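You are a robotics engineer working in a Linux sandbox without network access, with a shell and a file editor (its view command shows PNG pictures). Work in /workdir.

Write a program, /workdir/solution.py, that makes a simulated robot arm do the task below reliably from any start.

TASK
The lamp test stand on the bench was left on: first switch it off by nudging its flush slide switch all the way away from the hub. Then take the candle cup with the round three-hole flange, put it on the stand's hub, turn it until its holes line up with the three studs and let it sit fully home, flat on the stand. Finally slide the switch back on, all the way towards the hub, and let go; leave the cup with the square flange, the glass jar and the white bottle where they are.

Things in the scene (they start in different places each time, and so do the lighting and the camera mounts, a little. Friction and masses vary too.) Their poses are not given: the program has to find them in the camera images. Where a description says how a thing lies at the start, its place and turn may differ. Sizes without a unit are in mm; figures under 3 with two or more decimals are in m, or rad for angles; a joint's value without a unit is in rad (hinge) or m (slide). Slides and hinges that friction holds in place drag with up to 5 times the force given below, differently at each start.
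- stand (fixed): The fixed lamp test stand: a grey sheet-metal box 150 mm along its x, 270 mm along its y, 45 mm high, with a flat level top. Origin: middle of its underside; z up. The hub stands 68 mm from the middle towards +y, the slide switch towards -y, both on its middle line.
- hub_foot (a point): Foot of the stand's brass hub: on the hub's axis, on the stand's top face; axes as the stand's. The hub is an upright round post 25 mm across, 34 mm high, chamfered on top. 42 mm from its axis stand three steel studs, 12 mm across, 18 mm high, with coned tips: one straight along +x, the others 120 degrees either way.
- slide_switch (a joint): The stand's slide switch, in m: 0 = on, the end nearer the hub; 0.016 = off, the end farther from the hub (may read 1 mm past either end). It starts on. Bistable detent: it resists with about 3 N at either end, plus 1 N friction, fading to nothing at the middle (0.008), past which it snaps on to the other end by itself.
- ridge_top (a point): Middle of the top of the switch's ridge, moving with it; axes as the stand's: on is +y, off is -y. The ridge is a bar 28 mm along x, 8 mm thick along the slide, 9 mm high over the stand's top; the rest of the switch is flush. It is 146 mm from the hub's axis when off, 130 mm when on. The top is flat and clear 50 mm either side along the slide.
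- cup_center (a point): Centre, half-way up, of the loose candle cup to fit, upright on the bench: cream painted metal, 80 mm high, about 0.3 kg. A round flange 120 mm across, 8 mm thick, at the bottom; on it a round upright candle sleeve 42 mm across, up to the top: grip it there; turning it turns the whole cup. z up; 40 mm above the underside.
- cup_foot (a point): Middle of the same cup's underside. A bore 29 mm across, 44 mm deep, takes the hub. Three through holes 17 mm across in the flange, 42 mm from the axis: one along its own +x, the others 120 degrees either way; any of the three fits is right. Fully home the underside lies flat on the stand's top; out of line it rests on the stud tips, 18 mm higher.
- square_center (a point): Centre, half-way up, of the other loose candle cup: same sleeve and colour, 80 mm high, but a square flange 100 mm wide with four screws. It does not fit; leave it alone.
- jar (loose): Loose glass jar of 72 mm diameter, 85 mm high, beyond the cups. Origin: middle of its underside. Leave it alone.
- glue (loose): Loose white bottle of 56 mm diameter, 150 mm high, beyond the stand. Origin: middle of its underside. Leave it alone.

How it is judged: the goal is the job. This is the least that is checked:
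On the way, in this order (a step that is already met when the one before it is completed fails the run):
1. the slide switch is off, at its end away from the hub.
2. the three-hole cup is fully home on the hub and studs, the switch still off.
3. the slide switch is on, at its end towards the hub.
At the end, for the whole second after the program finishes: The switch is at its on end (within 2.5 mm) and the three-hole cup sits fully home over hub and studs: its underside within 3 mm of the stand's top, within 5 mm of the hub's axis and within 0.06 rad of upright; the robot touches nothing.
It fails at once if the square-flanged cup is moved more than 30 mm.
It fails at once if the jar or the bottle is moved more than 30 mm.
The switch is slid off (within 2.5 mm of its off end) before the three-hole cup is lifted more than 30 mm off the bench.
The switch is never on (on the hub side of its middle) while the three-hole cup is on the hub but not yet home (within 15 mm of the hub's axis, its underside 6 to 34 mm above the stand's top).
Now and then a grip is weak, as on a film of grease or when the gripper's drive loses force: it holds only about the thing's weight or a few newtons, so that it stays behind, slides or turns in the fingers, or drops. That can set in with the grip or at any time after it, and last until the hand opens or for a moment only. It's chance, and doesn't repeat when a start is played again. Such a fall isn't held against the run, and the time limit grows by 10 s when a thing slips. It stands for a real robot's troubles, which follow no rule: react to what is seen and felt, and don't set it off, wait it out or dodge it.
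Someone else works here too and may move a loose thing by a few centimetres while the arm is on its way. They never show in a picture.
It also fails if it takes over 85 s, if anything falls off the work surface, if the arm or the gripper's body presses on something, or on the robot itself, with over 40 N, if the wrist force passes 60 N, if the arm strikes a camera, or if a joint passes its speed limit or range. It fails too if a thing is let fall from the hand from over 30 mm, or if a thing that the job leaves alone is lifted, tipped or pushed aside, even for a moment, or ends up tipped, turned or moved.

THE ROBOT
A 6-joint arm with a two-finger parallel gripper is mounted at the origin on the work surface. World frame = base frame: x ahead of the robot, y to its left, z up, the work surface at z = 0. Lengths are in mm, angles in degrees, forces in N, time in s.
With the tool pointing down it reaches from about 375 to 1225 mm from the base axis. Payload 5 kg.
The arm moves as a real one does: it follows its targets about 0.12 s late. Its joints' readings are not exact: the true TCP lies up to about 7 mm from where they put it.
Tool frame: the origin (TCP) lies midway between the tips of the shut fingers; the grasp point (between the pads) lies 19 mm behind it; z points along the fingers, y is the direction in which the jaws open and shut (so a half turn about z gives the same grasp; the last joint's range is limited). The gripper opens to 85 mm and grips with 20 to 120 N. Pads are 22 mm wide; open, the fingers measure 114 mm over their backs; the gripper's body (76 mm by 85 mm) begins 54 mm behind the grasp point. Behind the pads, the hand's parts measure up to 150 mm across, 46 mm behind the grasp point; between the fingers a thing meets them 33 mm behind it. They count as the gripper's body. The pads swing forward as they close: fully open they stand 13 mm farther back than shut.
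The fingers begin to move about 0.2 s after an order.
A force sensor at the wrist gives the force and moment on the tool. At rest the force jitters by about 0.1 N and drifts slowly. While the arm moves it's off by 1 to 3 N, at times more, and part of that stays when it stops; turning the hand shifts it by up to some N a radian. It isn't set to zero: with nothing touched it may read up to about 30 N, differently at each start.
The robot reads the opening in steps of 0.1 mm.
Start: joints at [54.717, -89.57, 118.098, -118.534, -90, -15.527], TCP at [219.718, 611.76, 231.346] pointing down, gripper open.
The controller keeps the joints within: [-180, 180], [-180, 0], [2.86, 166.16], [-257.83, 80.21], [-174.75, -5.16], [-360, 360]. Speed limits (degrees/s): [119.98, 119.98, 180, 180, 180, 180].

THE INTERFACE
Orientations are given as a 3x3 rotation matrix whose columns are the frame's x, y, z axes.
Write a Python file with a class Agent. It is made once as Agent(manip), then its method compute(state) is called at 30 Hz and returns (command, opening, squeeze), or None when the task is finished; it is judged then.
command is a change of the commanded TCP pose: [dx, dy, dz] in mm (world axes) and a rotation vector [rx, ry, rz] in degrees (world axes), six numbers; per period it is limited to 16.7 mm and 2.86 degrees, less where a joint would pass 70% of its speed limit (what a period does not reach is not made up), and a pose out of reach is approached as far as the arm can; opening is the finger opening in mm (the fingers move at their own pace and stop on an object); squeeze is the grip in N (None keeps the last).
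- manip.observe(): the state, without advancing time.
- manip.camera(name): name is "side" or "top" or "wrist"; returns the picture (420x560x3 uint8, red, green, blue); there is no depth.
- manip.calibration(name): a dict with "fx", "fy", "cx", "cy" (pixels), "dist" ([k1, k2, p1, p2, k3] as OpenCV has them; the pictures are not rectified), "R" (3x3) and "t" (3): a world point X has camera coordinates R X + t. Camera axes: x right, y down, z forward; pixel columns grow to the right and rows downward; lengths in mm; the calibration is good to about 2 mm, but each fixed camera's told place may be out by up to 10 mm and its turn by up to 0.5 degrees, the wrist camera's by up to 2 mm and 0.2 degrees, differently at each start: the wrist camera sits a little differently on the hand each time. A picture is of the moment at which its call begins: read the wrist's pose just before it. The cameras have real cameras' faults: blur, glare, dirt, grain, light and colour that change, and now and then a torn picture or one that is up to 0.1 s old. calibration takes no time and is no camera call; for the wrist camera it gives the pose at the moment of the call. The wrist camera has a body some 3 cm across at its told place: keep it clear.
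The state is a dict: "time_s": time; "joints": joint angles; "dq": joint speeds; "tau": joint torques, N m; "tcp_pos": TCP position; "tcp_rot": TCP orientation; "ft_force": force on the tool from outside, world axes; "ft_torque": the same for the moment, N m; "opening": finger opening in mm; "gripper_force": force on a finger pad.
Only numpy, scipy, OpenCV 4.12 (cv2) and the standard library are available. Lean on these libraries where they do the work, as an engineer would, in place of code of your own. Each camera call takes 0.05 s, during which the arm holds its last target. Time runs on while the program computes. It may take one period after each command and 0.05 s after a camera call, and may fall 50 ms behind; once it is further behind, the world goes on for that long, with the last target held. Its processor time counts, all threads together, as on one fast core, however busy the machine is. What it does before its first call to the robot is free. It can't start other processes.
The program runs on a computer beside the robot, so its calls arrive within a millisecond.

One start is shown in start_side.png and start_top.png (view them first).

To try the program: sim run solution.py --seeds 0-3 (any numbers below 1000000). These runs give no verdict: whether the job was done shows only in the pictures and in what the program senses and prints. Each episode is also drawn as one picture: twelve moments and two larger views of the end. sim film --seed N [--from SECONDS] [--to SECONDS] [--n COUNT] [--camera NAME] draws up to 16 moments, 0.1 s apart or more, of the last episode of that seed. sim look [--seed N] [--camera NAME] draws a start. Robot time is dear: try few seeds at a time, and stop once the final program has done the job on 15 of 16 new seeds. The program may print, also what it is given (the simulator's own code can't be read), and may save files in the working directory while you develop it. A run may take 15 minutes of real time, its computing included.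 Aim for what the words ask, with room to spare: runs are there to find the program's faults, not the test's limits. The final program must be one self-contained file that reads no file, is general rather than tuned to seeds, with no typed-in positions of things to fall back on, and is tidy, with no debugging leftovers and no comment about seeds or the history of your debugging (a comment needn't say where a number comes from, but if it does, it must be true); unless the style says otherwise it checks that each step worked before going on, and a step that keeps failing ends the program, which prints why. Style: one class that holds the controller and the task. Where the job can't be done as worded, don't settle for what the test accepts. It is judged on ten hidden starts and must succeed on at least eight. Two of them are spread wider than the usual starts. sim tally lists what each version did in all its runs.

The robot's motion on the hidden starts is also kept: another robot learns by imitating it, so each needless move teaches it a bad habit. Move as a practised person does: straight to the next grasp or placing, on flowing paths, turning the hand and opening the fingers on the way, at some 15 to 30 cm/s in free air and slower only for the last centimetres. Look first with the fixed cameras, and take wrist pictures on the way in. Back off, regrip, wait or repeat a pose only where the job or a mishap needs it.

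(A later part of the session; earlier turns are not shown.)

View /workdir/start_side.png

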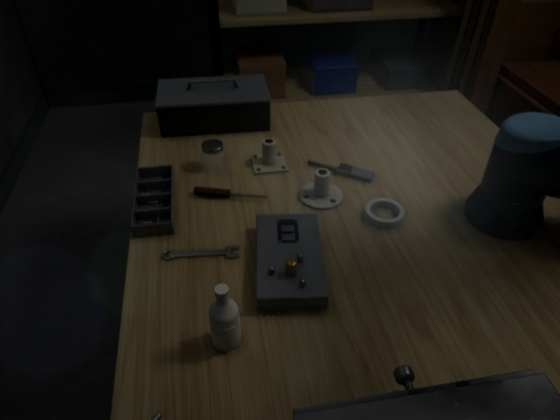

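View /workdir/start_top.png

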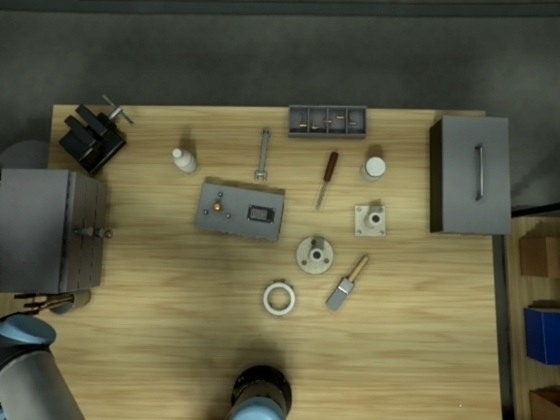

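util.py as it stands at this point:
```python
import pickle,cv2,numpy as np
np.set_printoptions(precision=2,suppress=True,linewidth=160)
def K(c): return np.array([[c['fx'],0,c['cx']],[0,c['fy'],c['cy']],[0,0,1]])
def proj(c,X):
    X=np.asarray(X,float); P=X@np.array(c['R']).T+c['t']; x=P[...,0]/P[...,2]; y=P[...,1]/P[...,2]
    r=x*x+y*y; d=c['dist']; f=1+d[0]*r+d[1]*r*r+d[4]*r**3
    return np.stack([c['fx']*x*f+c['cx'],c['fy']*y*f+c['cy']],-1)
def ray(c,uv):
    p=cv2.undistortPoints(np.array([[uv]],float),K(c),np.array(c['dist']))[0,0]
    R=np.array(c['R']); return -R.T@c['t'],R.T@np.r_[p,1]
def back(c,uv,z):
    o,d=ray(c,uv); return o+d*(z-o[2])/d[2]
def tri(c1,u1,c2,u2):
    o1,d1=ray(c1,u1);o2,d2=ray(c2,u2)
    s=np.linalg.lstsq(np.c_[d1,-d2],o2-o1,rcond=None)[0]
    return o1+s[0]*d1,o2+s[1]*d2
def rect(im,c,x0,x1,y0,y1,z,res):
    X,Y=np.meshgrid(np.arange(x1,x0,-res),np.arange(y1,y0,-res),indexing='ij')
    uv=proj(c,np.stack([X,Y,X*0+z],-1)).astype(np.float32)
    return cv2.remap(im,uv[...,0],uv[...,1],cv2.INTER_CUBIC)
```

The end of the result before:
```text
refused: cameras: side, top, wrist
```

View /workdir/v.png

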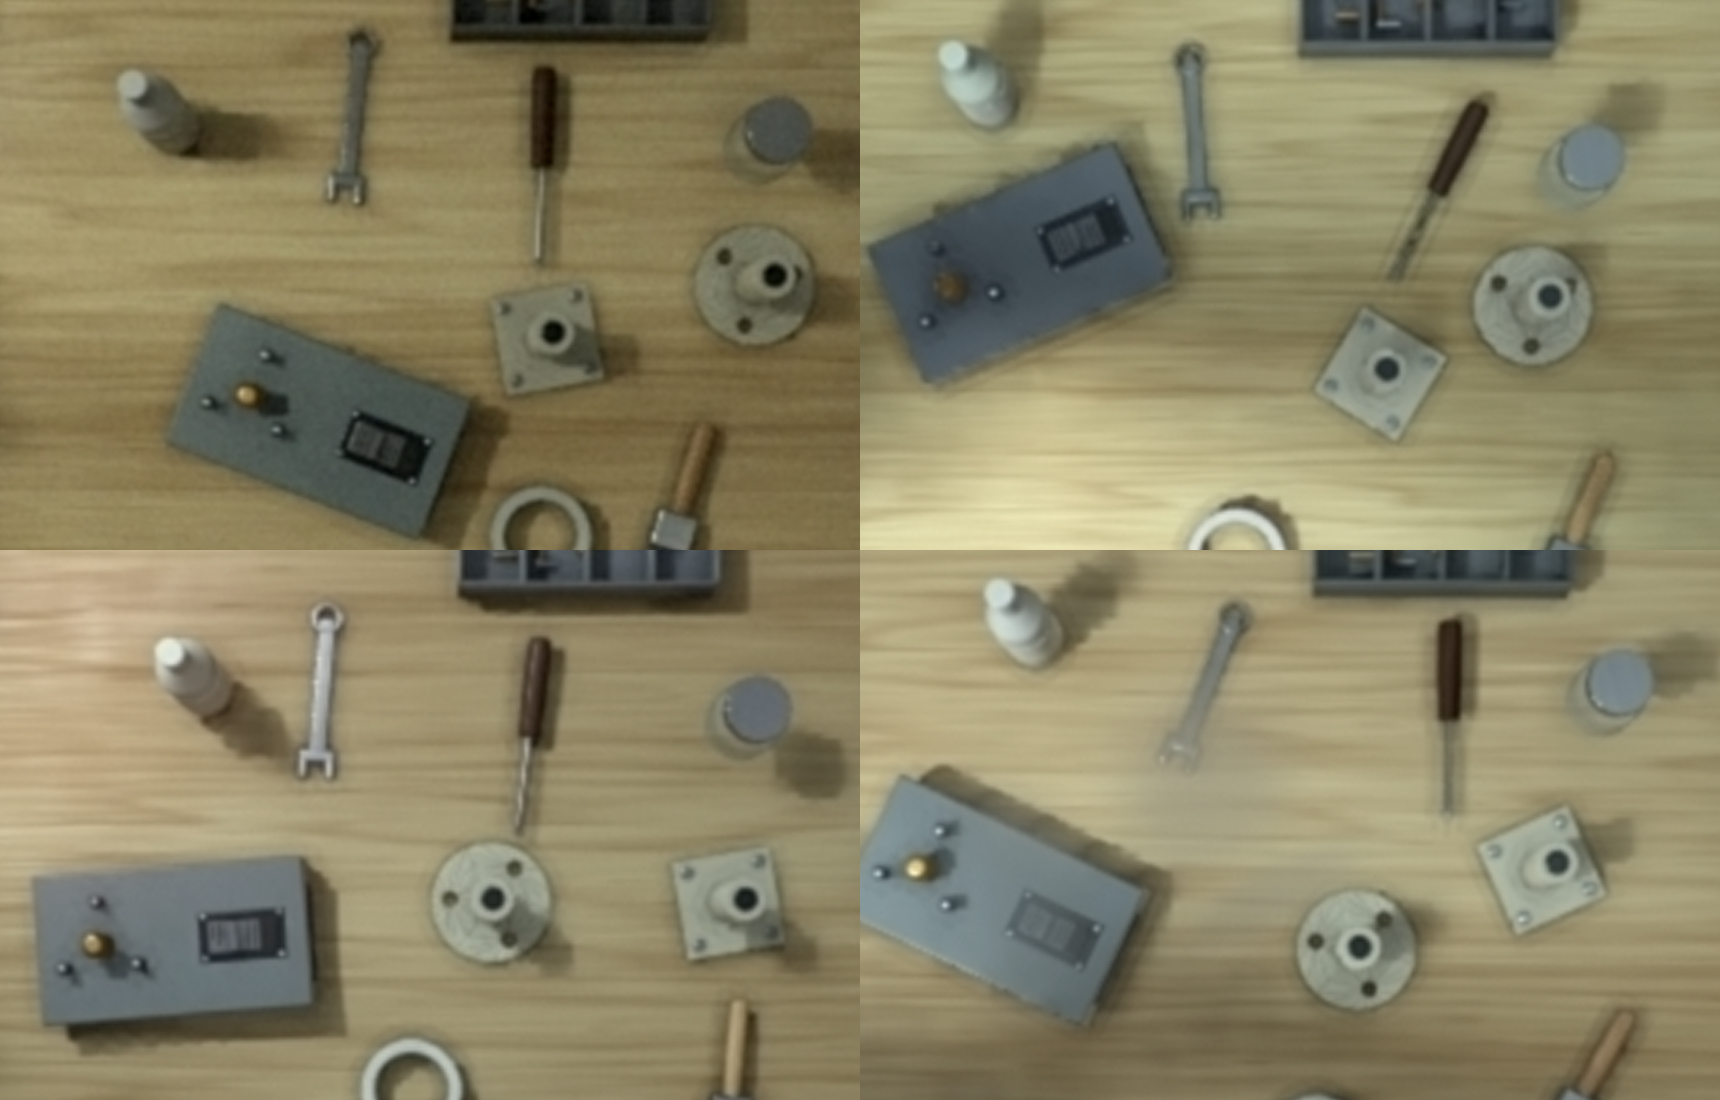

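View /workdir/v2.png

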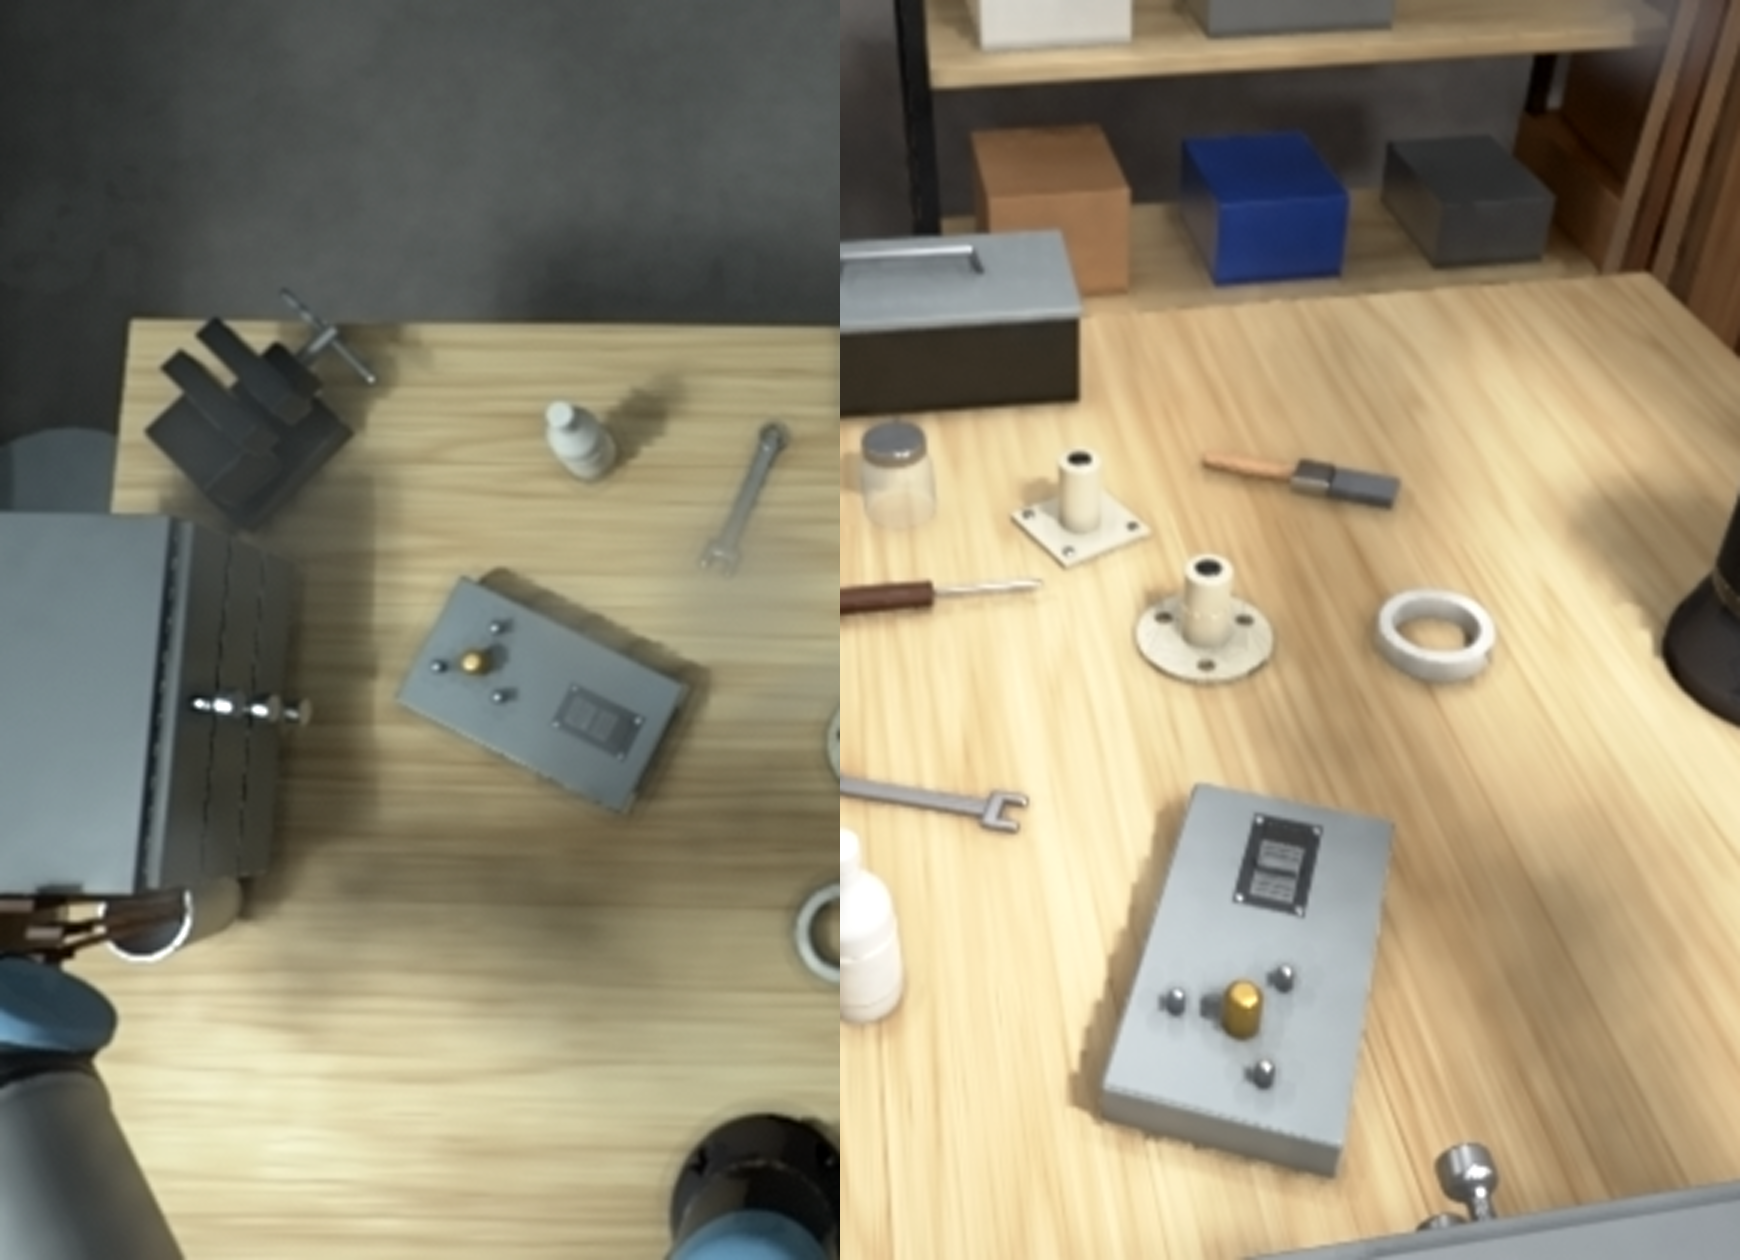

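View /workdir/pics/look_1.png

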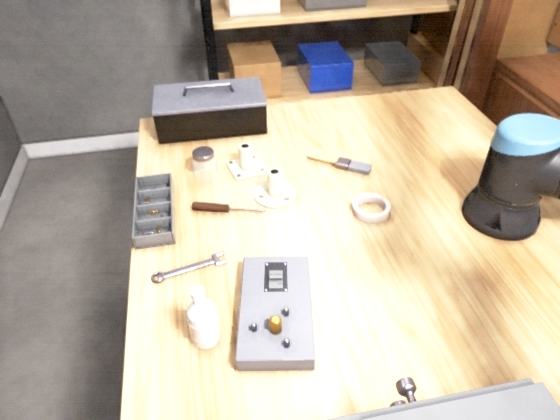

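```bash
cd /workdir; mkdir -p looks; for s in $(seq 100 147); do f=$(sim look --seed $s --camera top | awk '{print $2}'); mv $f looks/top$s.png; done; python3 -c "
from util import *
ims=[cv2.imread(f'looks/top{s}.png') for s in range(100,148)]
print(ims[0].shape)
ims=[i[100:340,100:440] for i in ims]
cv2.imwrite('v.png',np.vstack([np.hstack(ims[i:i+6]) for i in range(0,48,6)]))
d=pickle.load(open(f'data/s3.pkl','rb'))
c=d['top'][1]
print('cab foot',back(c,(275/3,875/3),0),back(c,(305/3,565/3),0),'pot foot',back(c,(215/3,905/3),0))
for z in (250,280,300,320,350): print(z,back(c,(160/3,890/3),z),back(c,(190/3,520/3),z),back(c,(192/3,705/3),z-30), back(c,(145/3,920/3),z-150))
w=d['wrist'][1]
print(tri(c,(145/3,920/3),w,(385,175)))
for z in (200,230,260): print(back(w,(415,232),z),back(w,(490,260),z),back(c,(45/3,938/3),z))
"
```

View /workdir/v.png

```text
(420, 560, 3)
cab foot [332.65 533.86   0.  ] [670.77 524.69   0.  ] pot foot [300.5  596.14   0.  ]
250 [342.59 506.63 250.  ] [664.39 507.95 250.  ] [501.85 509.93 220.  ] [297.6  608.65 100.  ]
280 [345.82 488.65 280.  ] [657.59 489.93 280.  ] [500.17 492.39 250.  ] [301.61 590.34 130.  ]
300 [347.97 476.67 300.  ] [653.06 477.92 300.  ] [499.05 480.7  270.  ] [304.28 578.14 150.  ]
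320 [350.13 464.68 320.  ] [648.53 465.91 320.  ] [497.93 469.01 290.  ] [306.95 565.94 170.  ]
350 [353.35 446.71 350.  ] [641.74 447.89 350.  ] [496.25 451.48 320.  ] [310.95 547.63 200.  ]
(array([298.58, 604.15, 107.36]), array([297.6 , 603.8 , 107.28]))
[286.56 599.46 200.  ] [319.68 571.21 200.  ] [295.06 634.17 200.  ]
[279.62 614.41 230.  ] [307.04 591.02 230.  ] [299.54 613.31 230.  ]
[272.69 629.36 260.  ] [294.39 610.84 260.  ] [304.01 592.44 260.  ]
```

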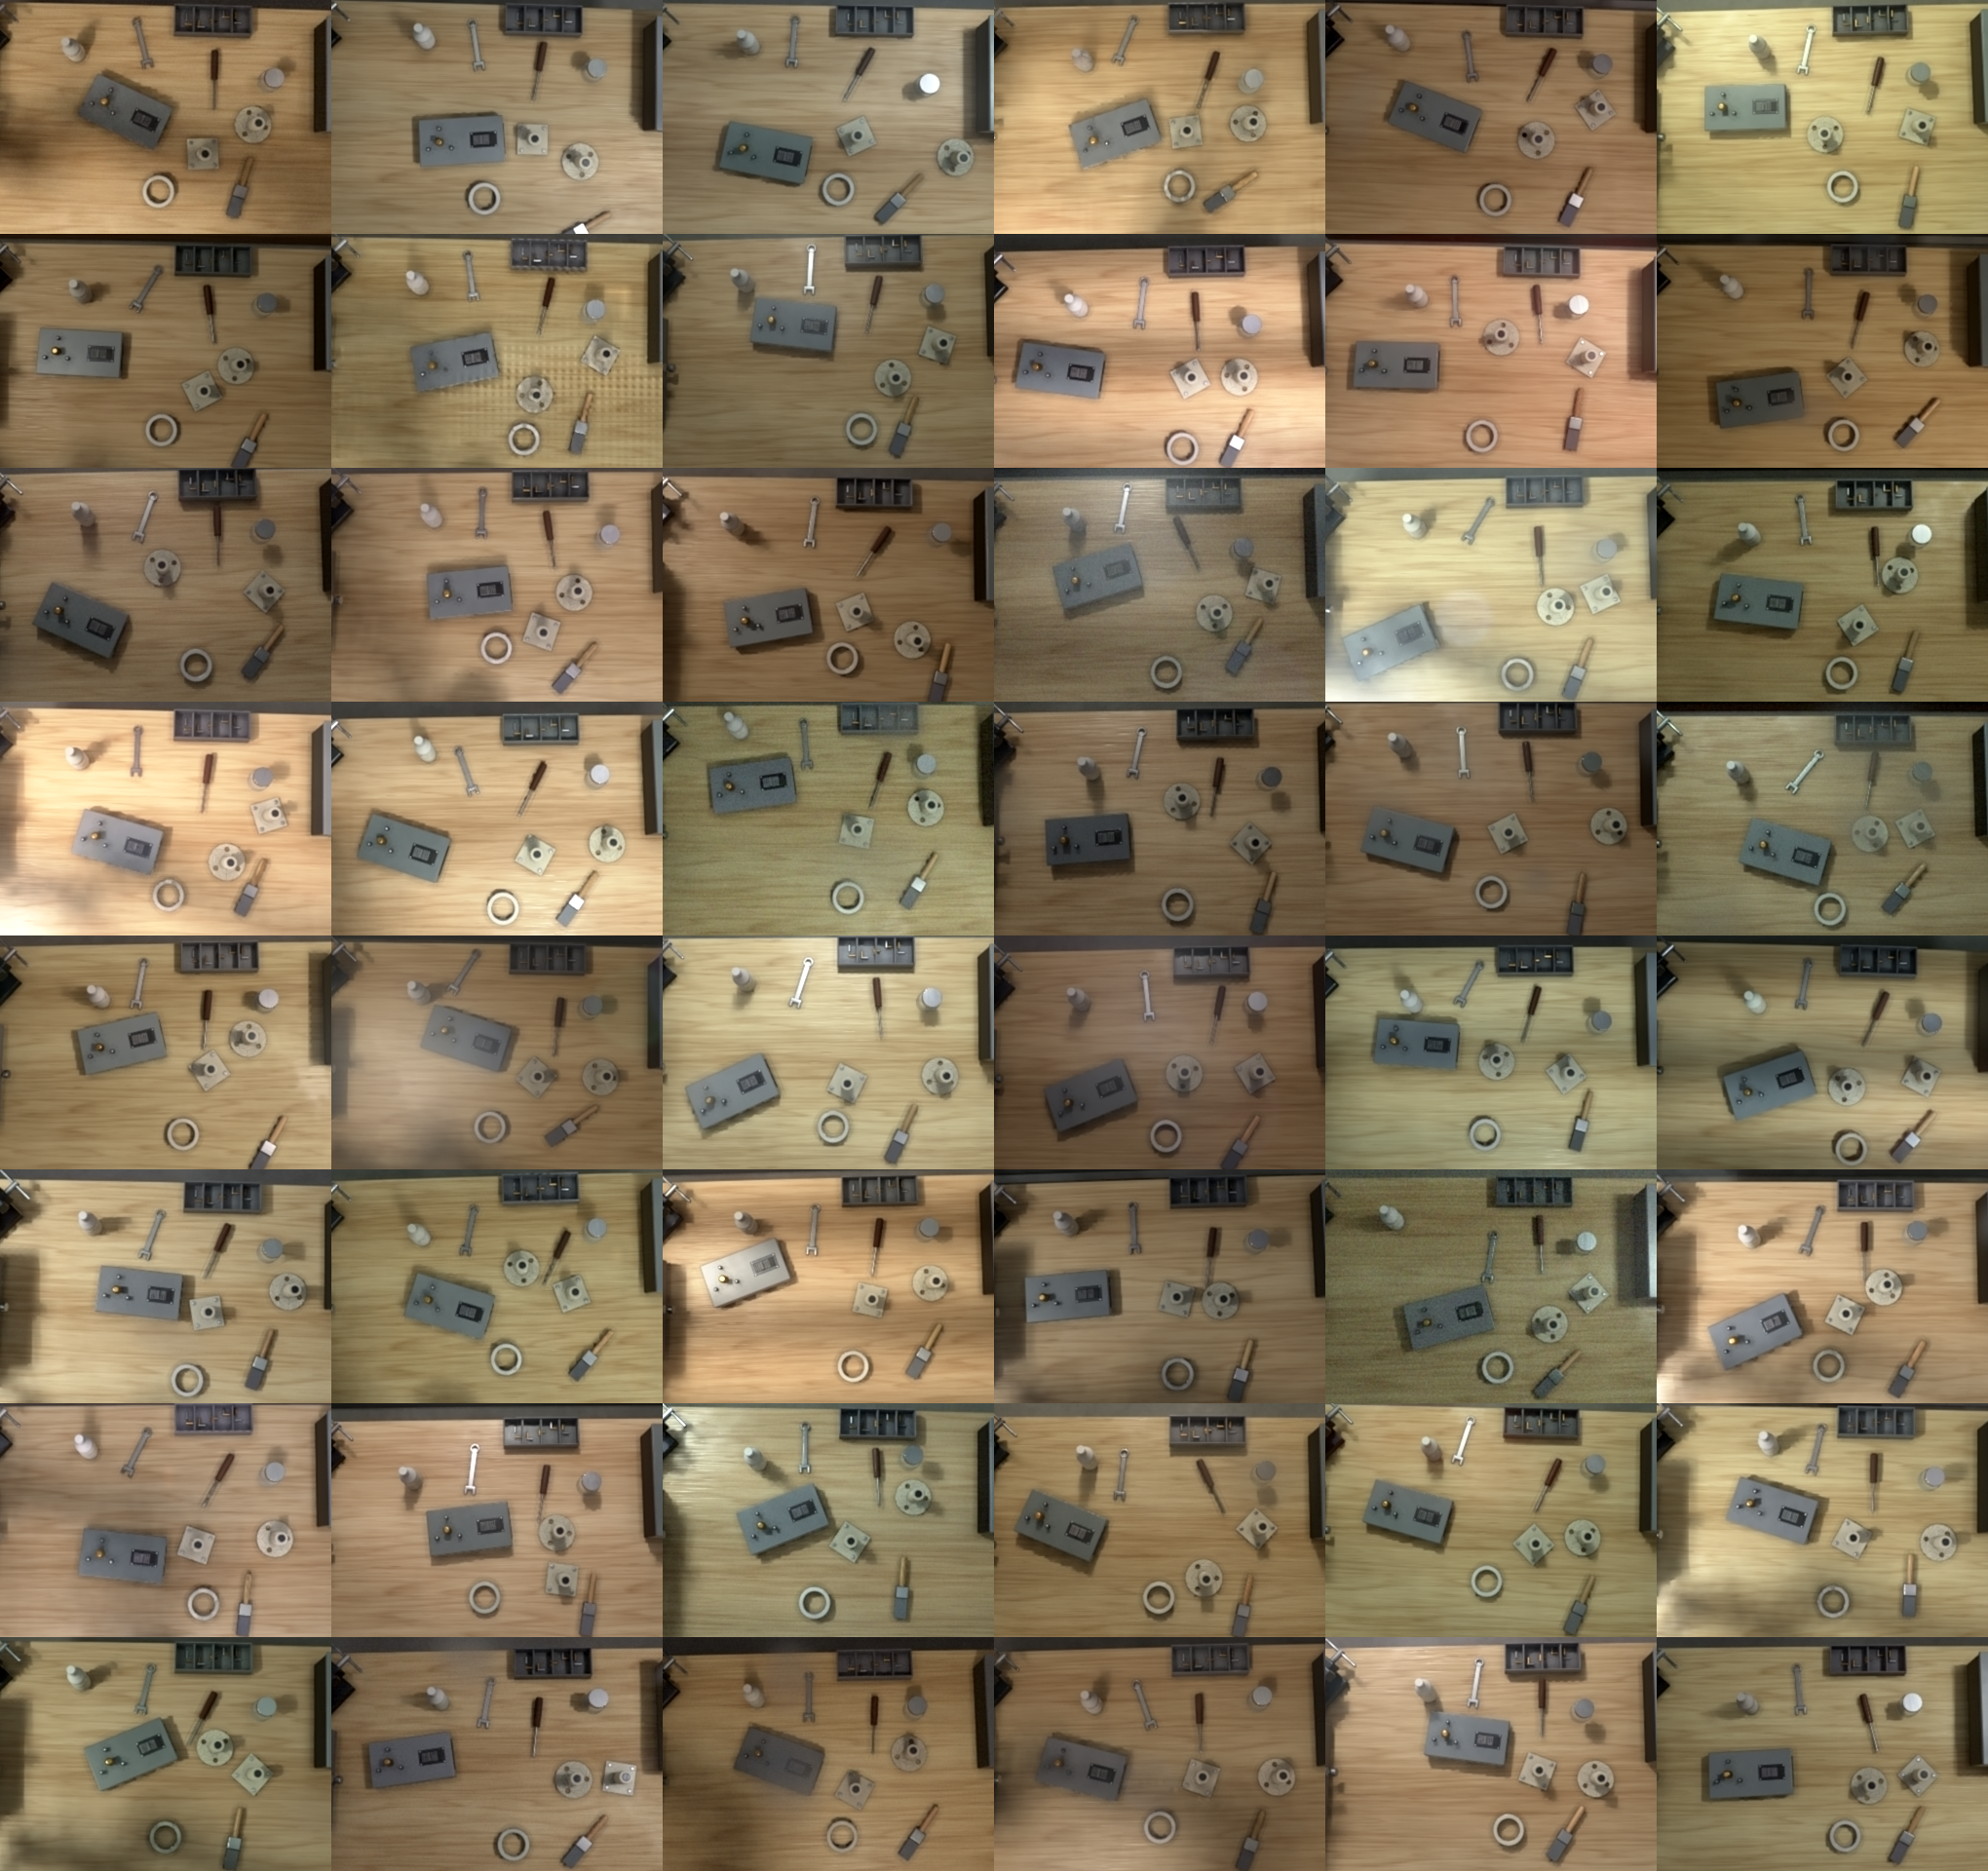

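```bash
cd /workdir; cat > coarse.py <<'E'
from util import *
import time
cv2.setNumThreads(1)
def circle(c,r,z,step=3):
    n=max(12,int(2*np.pi*r/step)); a=np.arange(n)*2*np.pi/n
    return np.c_[c[0]+r*np.cos(a),c[1]+r*np.sin(a),np.full(n,z),np.cos(a),np.sin(a)]
def box(c,hx,hy,z,step=3):
    o=[]
    for s in (-1,1):
        o+=[[c[0]+s*hx,c[1]+y,z,s,0] for y in np.arange(-hy+2,hy-1,step)]
        o+=[[c[0]+x,c[1]+s*hy,z,0,s] for x in np.arange(-hx+2,hx-1,step)]
    return np.array(o,float)
def chans(im):
    f=im.astype(np.float32); f=np.log(f+0.15*f.mean()+3)
    return cv2.transform(f,np.array([[.3,.5,.2],[-1.5,0,1.5]],np.float32))
def field(ch,c,lo,n,z,res):
    X,Y=np.meshgrid(lo[0]+res*np.arange(n[0]),lo[1]+res*np.arange(n[1]))
    uv=proj(c,np.stack([X,Y,X*0+z],-1)).astype(np.float32)
    r=cv2.remap(ch,uv,None,cv2.INTER_LINEAR,borderMode=cv2.BORDER_REPLICATE)
    r=cv2.GaussianBlur(r,(0,0),0.6)
    gx=cv2.Sobel(r,-1,1,0);gy=cv2.Sobel(r,-1,0,1)
    a=(gx*gx).sum(2);b=(gy*gy).sum(2);d=(gx*gy).sum(2)
    m=a+b; m=m+3*cv2.blur(np.minimum(m,4*np.median(m)),(15,15))+1e-4
    return cv2.GaussianBlur(np.dstack([(a-b)/m,2*d/m]),(0,0),0.6)
def sweep(F,pts,yaw,res,pad):
    c,s=np.cos(yaw),np.sin(yaw); R=np.array([[c,-s],[s,c]])
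    p=np.rint(pts[:,:2]@R.T/res).astype(int)+pad; n=pts[:,3:5]@R.T
    T=np.zeros((2*pad+1,2*pad+1,2),np.float32)
    np.add.at(T,(p[:,1],p[:,0]),np.c_[n[:,0]**2-n[:,1]**2,2*n[:,0]*n[:,1]])
    return cv2.matchTemplate(F,T,cv2.TM_CCORR)/len(pts)
if __name__=='__main__':
    c0=pickle.load(open('data/s2.pkl','rb'))['top'][1]
    out=[]
    for s in range(100,148):
        im=cv2.imread(f'looks/top{s}.png')[:,:,::-1].copy(); t=time.time()
        ch=chans(im); res=4; lo=np.array([200,-600]); n=(190,300)
        F=field(ch,c0,lo,n,45,res); best=(-1,); pts=np.r_[box((0,0),75,135,45),box((0,-70),23,41,45,2),box((0,70),23,41,45,2)[:0]]
        for yaw in np.radians(np.arange(-180,180,4)):
            S=sweep(F,pts,yaw,res,40); _,v,_,l=cv2.minMaxLoc(S)
            if v>best[0]: best=(v,lo+(np.array(l)+40)*res,yaw)
        t1=time.time()-t
        res=3;n=(250,400)
        S1=sweep(field(ch,c0,lo,n,7,res),circle((0,0),60,8),0,res,22); S2=sweep(field(ch,c0,lo,n,80,res),circle((0,0),12,80),0,res,22)
        S2=cv2.dilate(S2,np.ones((3,3)))
        S=S1+0.5*S2;_,v,_,l=cv2.minMaxLoc(S); cv2.circle(S,l,8,0,-1); v2=S.max()
        p=lo+(np.array(l)+22)*res
        print(s,'%.2f'%best[0],best[1],'%.0f'%np.degrees(best[2]),'cup %.2f %.2f'%(v,v2),p,'%.2f %.2f'%(t1,time.time()-t-t1))
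        c,sn=np.cos(best[2]),np.sin(best[2]); P=pts[:,:3]@np.array([[c,sn,0],[-sn,c,0],[0,0,1]])+np.r_[best[1],0]
        for u in proj(c0,np.r_[P,circle(p,60,8)[:,:3]])[::3]: im[int(u[1]+.5),int(u[0]+.5)]=(255,0,0)
        out.append(im[100:340,100:440,::-1])
    cv2.imwrite('v.png',np.vstack([np.hstack(out[i:i+6]) for i in range(0,48,6)]))
E
python3 coarse.py
```

View /workdir/v.png

```text
100 0.65 [560  84] -24 cup 1.10 0.77 [ 524 -339] 0.40 0.05
101 0.76 [464  68] 4 cup 1.05 0.76 [ 401 -327] 0.37 0.05
102 0.72 [428 156] -12 cup 1.08 0.78 [ 419 -474] 0.42 0.05
103 0.69 [488 100] 20 cup 1.09 0.69 [ 527 -345] 0.42 0.04
104 0.72 [544 140] -20 cup 1.08 0.69 [ 470 -198] 0.38 0.05
105 0.63 [572 208] 0 cup 1.01 0.68 [488 -57] 0.44 0.05
106 0.67 [532 236] 0 cup 1.07 0.69 [ 500 -282] 0.36 0.04
107 0.66 [508  92] 12 cup 0.96 0.61 [ 401 -174] 0.35 0.04
108 0.61 [632  72] -8 cup 1.14 0.76 [ 458 -264] 0.42 0.05
109 0.74 [476 280] -8 cup 1.10 0.74 [ 464 -315] 0.40 0.05
110 0.74 [492 264] 0 cup 1.01 0.60 [593 -78] 0.34 0.05
111 0.65 [384 156] 8 cup 0.99 0.70 [ 557 -384] 0.40 0.05
112 0.66 [424 228] -24 cup 1.01 0.68 [605 -33] 0.42 0.05
113 0.70 [516  44] 8 cup 1.12 0.69 [ 524 -306] 0.38 0.05
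114 0.68 [432 148] 12 cup 1.20 0.69 [ 368 -327] 0.40 0.05
115 0.52 [572 160] 16 cup 1.02 0.60 [ 455 -231] 0.40 0.05
116 0.42 [360 256] 24 cup 1.12 0.72 [ 476 -264] 0.40 0.04
117 0.68 [488 160] -8 cup 1.03 0.72 [ 581 -306] 0.39 0.05
118 0.67 [464 108] -16 cup 1.12 0.70 [ 404 -252] 0.45 0.05
119 0.73 [444 260] -16 cup 1.13 0.73 [ 467 -417] 0.37 0.05
120 0.67 [652 208] 8 cup 1.17 0.70 [ 587 -375] 0.37 0.05
121 0.70 [472 188] 4 cup 0.99 0.71 [ 608 -120] 0.44 0.04
122 0.69 [472 224] -16 cup 1.22 0.72 [ 527 -444] 0.42 0.05
123 0.71 [436  72] -16 cup 0.91 0.57 [ 497 -207] 0.38 0.05
124 0.70 [572 100] 16 cup 1.03 0.68 [ 596 -324] 0.45 0.05
125 0.57 [592  56] -16 cup 1.12 0.70 [ 467 -396] 0.37 0.05
126 0.68 [416 268] 24 cup 1.07 0.73 [ 473 -423] 0.38 0.04
127 0.65 [400 176] 24 cup 1.00 0.72 [ 476 -129] 0.43 0.04
128 0.72 [572 200] -4 cup 1.02 0.70 [515 -66] 0.42 0.05
129 0.73 [436 124] 20 cup 0.97 0.69 [ 431 -129] 0.38 0.05
130 0.68 [520  40] -4 cup 1.03 0.72 [ 533 -459] 0.45 0.05
131 0.71 [476 108] -16 cup 1.07 0.72 [ 608 -126] 0.41 0.05
132 0.59 [588 228] 20 cup 1.03 0.62 [ 563 -390] 0.36 0.05
133 0.66 [508 256] 4 cup 1.01 0.69 [ 500 -249] 0.38 0.04
134 0.64 [440  92] 16 cup 1.07 0.64 [ 422 -243] 0.39 0.05
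135 0.65 [396 168] 24 cup 1.12 0.71 [ 548 -252] 0.38 0.04
136 0.67 [424  92] -4 cup 1.16 0.73 [ 488 -414] 0.37 0.05
137 0.66 [516  44] 8 cup 0.89 0.66 [ 506 -246] 0.39 0.04
138 0.67 [544 104] 24 cup 1.02 0.67 [ 629 -333] 0.37 0.05
139 0.69 [524 280] -20 cup 1.15 0.69 [ 356 -195] 0.40 0.05
140 0.71 [572 228] -16 cup 1.16 0.70 [ 494 -354] 0.37 0.05
141 0.68 [572 120] -16 cup 1.08 0.71 [ 476 -438] 0.39 0.05
142 0.67 [544  68] 24 cup 1.14 0.71 [ 569 -210] 0.43 0.05
143 0.71 [520 236] 8 cup 1.05 0.63 [ 464 -303] 0.39 0.05
144 0.50 [520 116] -20 cup 0.90 0.65 [ 554 -318] 0.42 0.05
145 0.64 [492 208] -12 cup 1.10 0.71 [ 476 -441] 0.37 0.05
146 0.65 [596  32] -8 cup 1.20 0.68 [ 467 -399] 0.38 0.05
147 0.74 [476 188] 4 cup 1.06 0.70 [ 443 -204] 0.41 0.04
```

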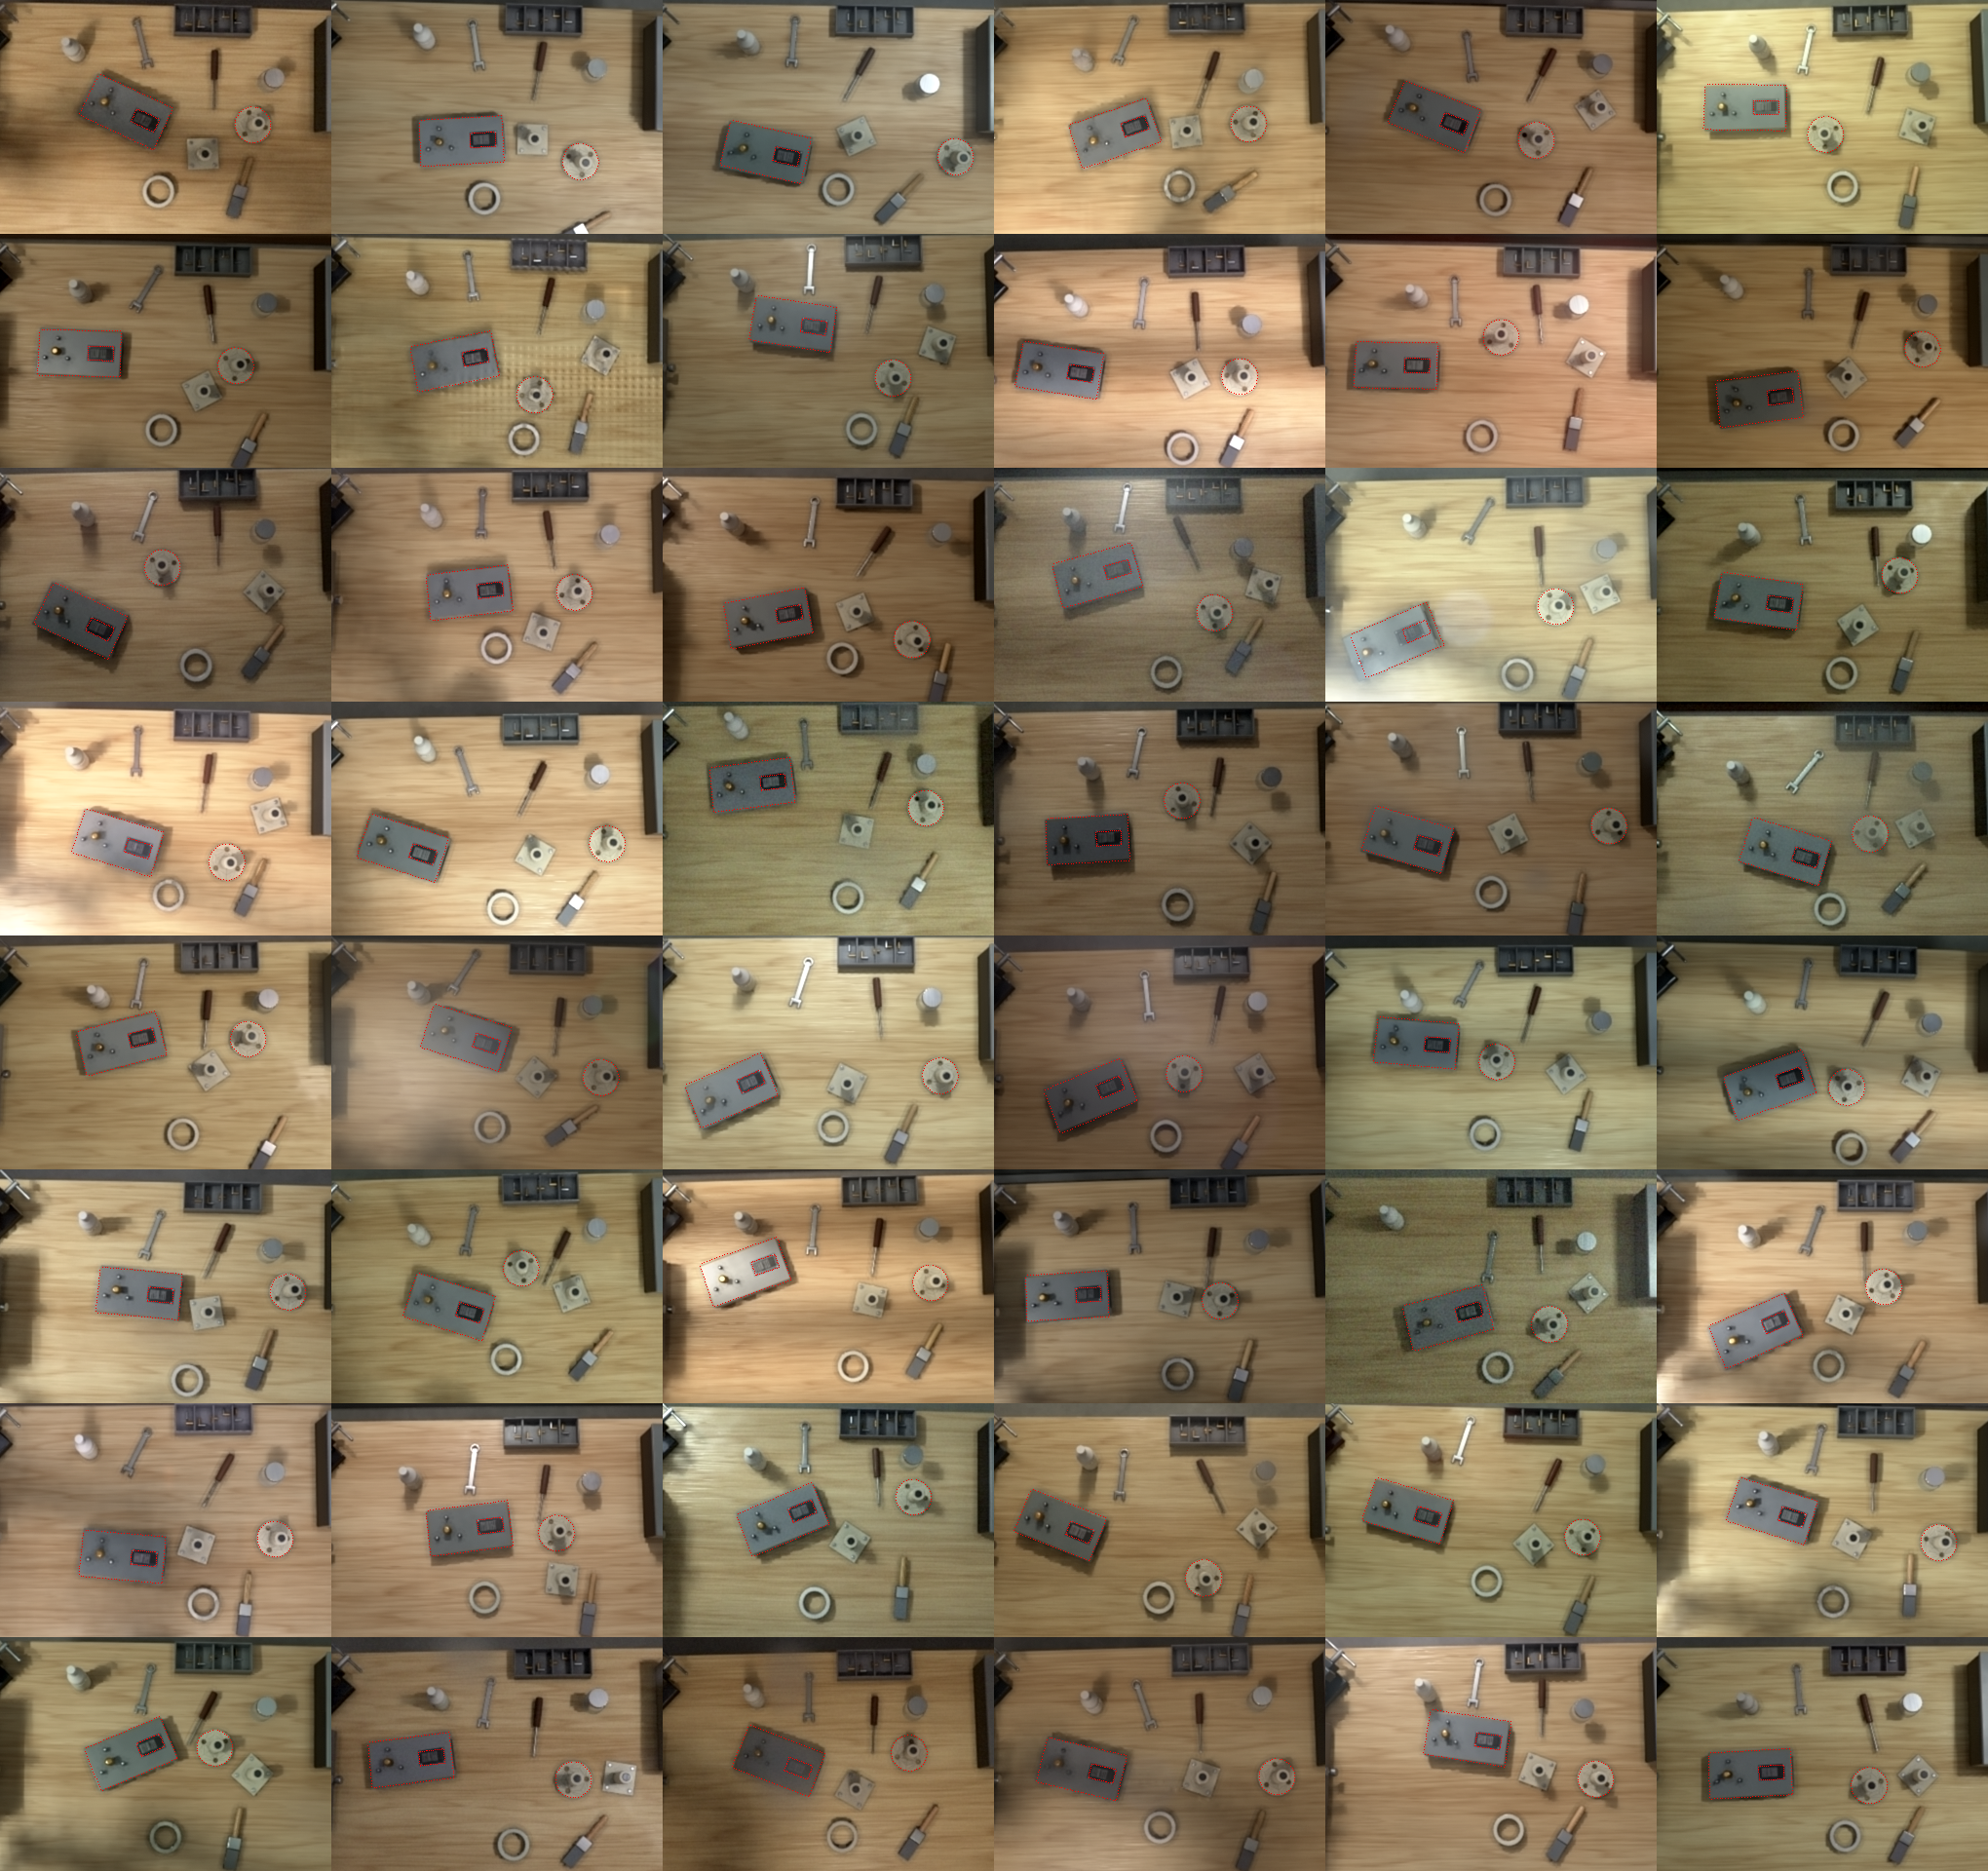

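```bash
cd /workdir; cat > explore.py <<E
import numpy as np, cv2, pickle, time
from scipy.spatial.transform import Rotation as Rot
$(sed -n '3,$p' util.py)
$(sed -n '3,/^if __name/p' coarse.py | head -n -1)
E
cat >> explore.py <<'E'
def down(y): return np.array([[np.cos(y),np.sin(y),0],[np.sin(y),-np.cos(y),0],[0,0,-1]])
class Agent:
    def __init__(s,m): s.m=m; s.g=s.task(); s.log=[]; s.fr=[]; s.op=85
    def compute(s,st):
        s.st=st
        try: p,y=next(s.g)
        except StopIteration:
            pickle.dump((s.log,s.fr,s.est),open('/workdir/data/e%d.pkl'%s.est[0][0],'wb')); return None
        d=np.r_[p-s.p,0,0,np.degrees(y-s.y)]; s.p=p.copy(); s.y=y
        s.log.append((st,p.copy(),y,s.op))
        return d,s.op,40
    def shot(s,n='wrist'):
        st=s.m.observe(); c=s.m.calibration(n); s.fr.append((n,st,c,s.m.camera(n)))
    def go(s,p,y,T,every=0):
        p0=s.p.copy();y0=s.y;n=int(T*30)
        for i in range(1,n+1):
            u=i/n;u=u*u*(3-2*u)
            if every and i%every==0: s.shot()
            yield p0+(np.array(p)-p0)*u,y0+(y-y0)*u
    def task(s):
        s.p=s.st['tcp_pos'].copy(); R=s.st['tcp_rot']; s.y=np.arctan2(R[1,0],R[0,0])
        s.shot('top'); s.shot('side'); _,_,c0,im=s.fr[0]
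        ch=chans(im); res=4; lo=np.array([200,-600]); n=(190,300)
        F=field(ch,c0,lo,n,45,res); best=(-1,); pts=np.r_[box((0,0),75,135,45),box((0,-70),23,41,45,2)]
        for yaw in np.radians(np.arange(-40,40,2)):
            S=sweep(F,pts,yaw,res,40); _,v,_,l=cv2.minMaxLoc(S)
            if v>best[0]: best=(v,lo+(np.array(l)+40)*res,yaw)
        res=3;n=(250,400)
        S=sweep(field(ch,c0,lo,n,7,res),circle((0,0),60,8),0,res,22)+.5*sweep(field(ch,c0,lo,n,80,res),circle((0,0),12,80),0,res,22)
        cup=lo+(np.array(cv2.minMaxLoc(S)[3])+22)*res
        c,y=best[1:]; s.est=(c,y,cup); print(s.est); ey=np.array([-np.sin(y),np.cos(y)])
        s.op=0
        yield from s.go([250,420,260],.8,1.2)
        yield from s.go([*(c-10*ey),170],y,2,10)
        yield from s.go([*(c-10*ey),75],y,1.2,6)
        yield from s.go(s.p,y,.5,6)
        f0=s.st['ft_force'].copy()
        while s.st['ft_force'][2]-f0[2]<6 and s.p[2]>30: yield s.p-[0,0,.3],y
        yield from s.go(s.p,y,.5,12)
        print('touch',s.p,s.st['tcp_pos'],s.st['ft_force']-f0)
        s.op=70
        yield from s.go([*s.p[:2],140],y,.8)
        yield from s.go([*cup,170],y,2,8)
        yield from s.go([*cup,105],y,1,6)
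        yield from s.go([*cup,105],y,.4,6)
E
sim run explore.py --seeds 0-2; ls data pics
```

```text
seed 0: ran (15.57 s, 0.16 s of it while the program computed)
  peaks (forces smoothed over 0.04 s; joint_speed as a share of its limit): {'wrist_N': 50.11, 'joint_speed': 0.26}
  printed:
    (array([528, 248]), np.float64(-0.4188790204786391), array([ 482, -117]))
    touch [523.93263357 238.86454542  48.3       ] [524.11235284 238.94519509  49.1821225 ] [-24.00105502  -4.87991175  43.78341211]
seed 1: ran (15.53 s, 0.15 s of it while the program computed)
  peaks (forces smoothed over 0.04 s; joint_speed as a share of its limit): {'wrist_N': 45.65, 'joint_speed': 0.3}
  printed:
    (array([616, 216]), np.float64(0.4188790204786391), array([ 578, -297]))
    touch [620.06736643 206.86454542  48.6       ] [620.21538963 206.84245872  49.61590288] [-22.99046248  -4.6180474   39.14540616]
seed 2: stopped at 8.99 s: the force at the wrist passed 60 N (8.99 s, 0.16 s of it while the program computed)
  peaks (forces smoothed over 0.04 s; joint_speed as a share of its limit): {'wrist_N': 61.8, 'joint_speed': 0.36}
  printed:
    (array([460,  60]), np.float64(-0.3839724354387525), array([ 599, -381]))
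seed 0 drawn, picture: /workdir/pics/film_7_0.png
seed 1 drawn, picture: /workdir/pics/film_7_1.png
seed 2 drawn, picture: /workdir/pics/film_7_2.png
3 run
data:
e528.pkl
e616.pkl
s0.pkl
s1.pkl
s2.pkl
s3.pkl

pics:
film_7_0.png
film_7_1.png
film_7_2.png
look_1.png
look_2.png
```

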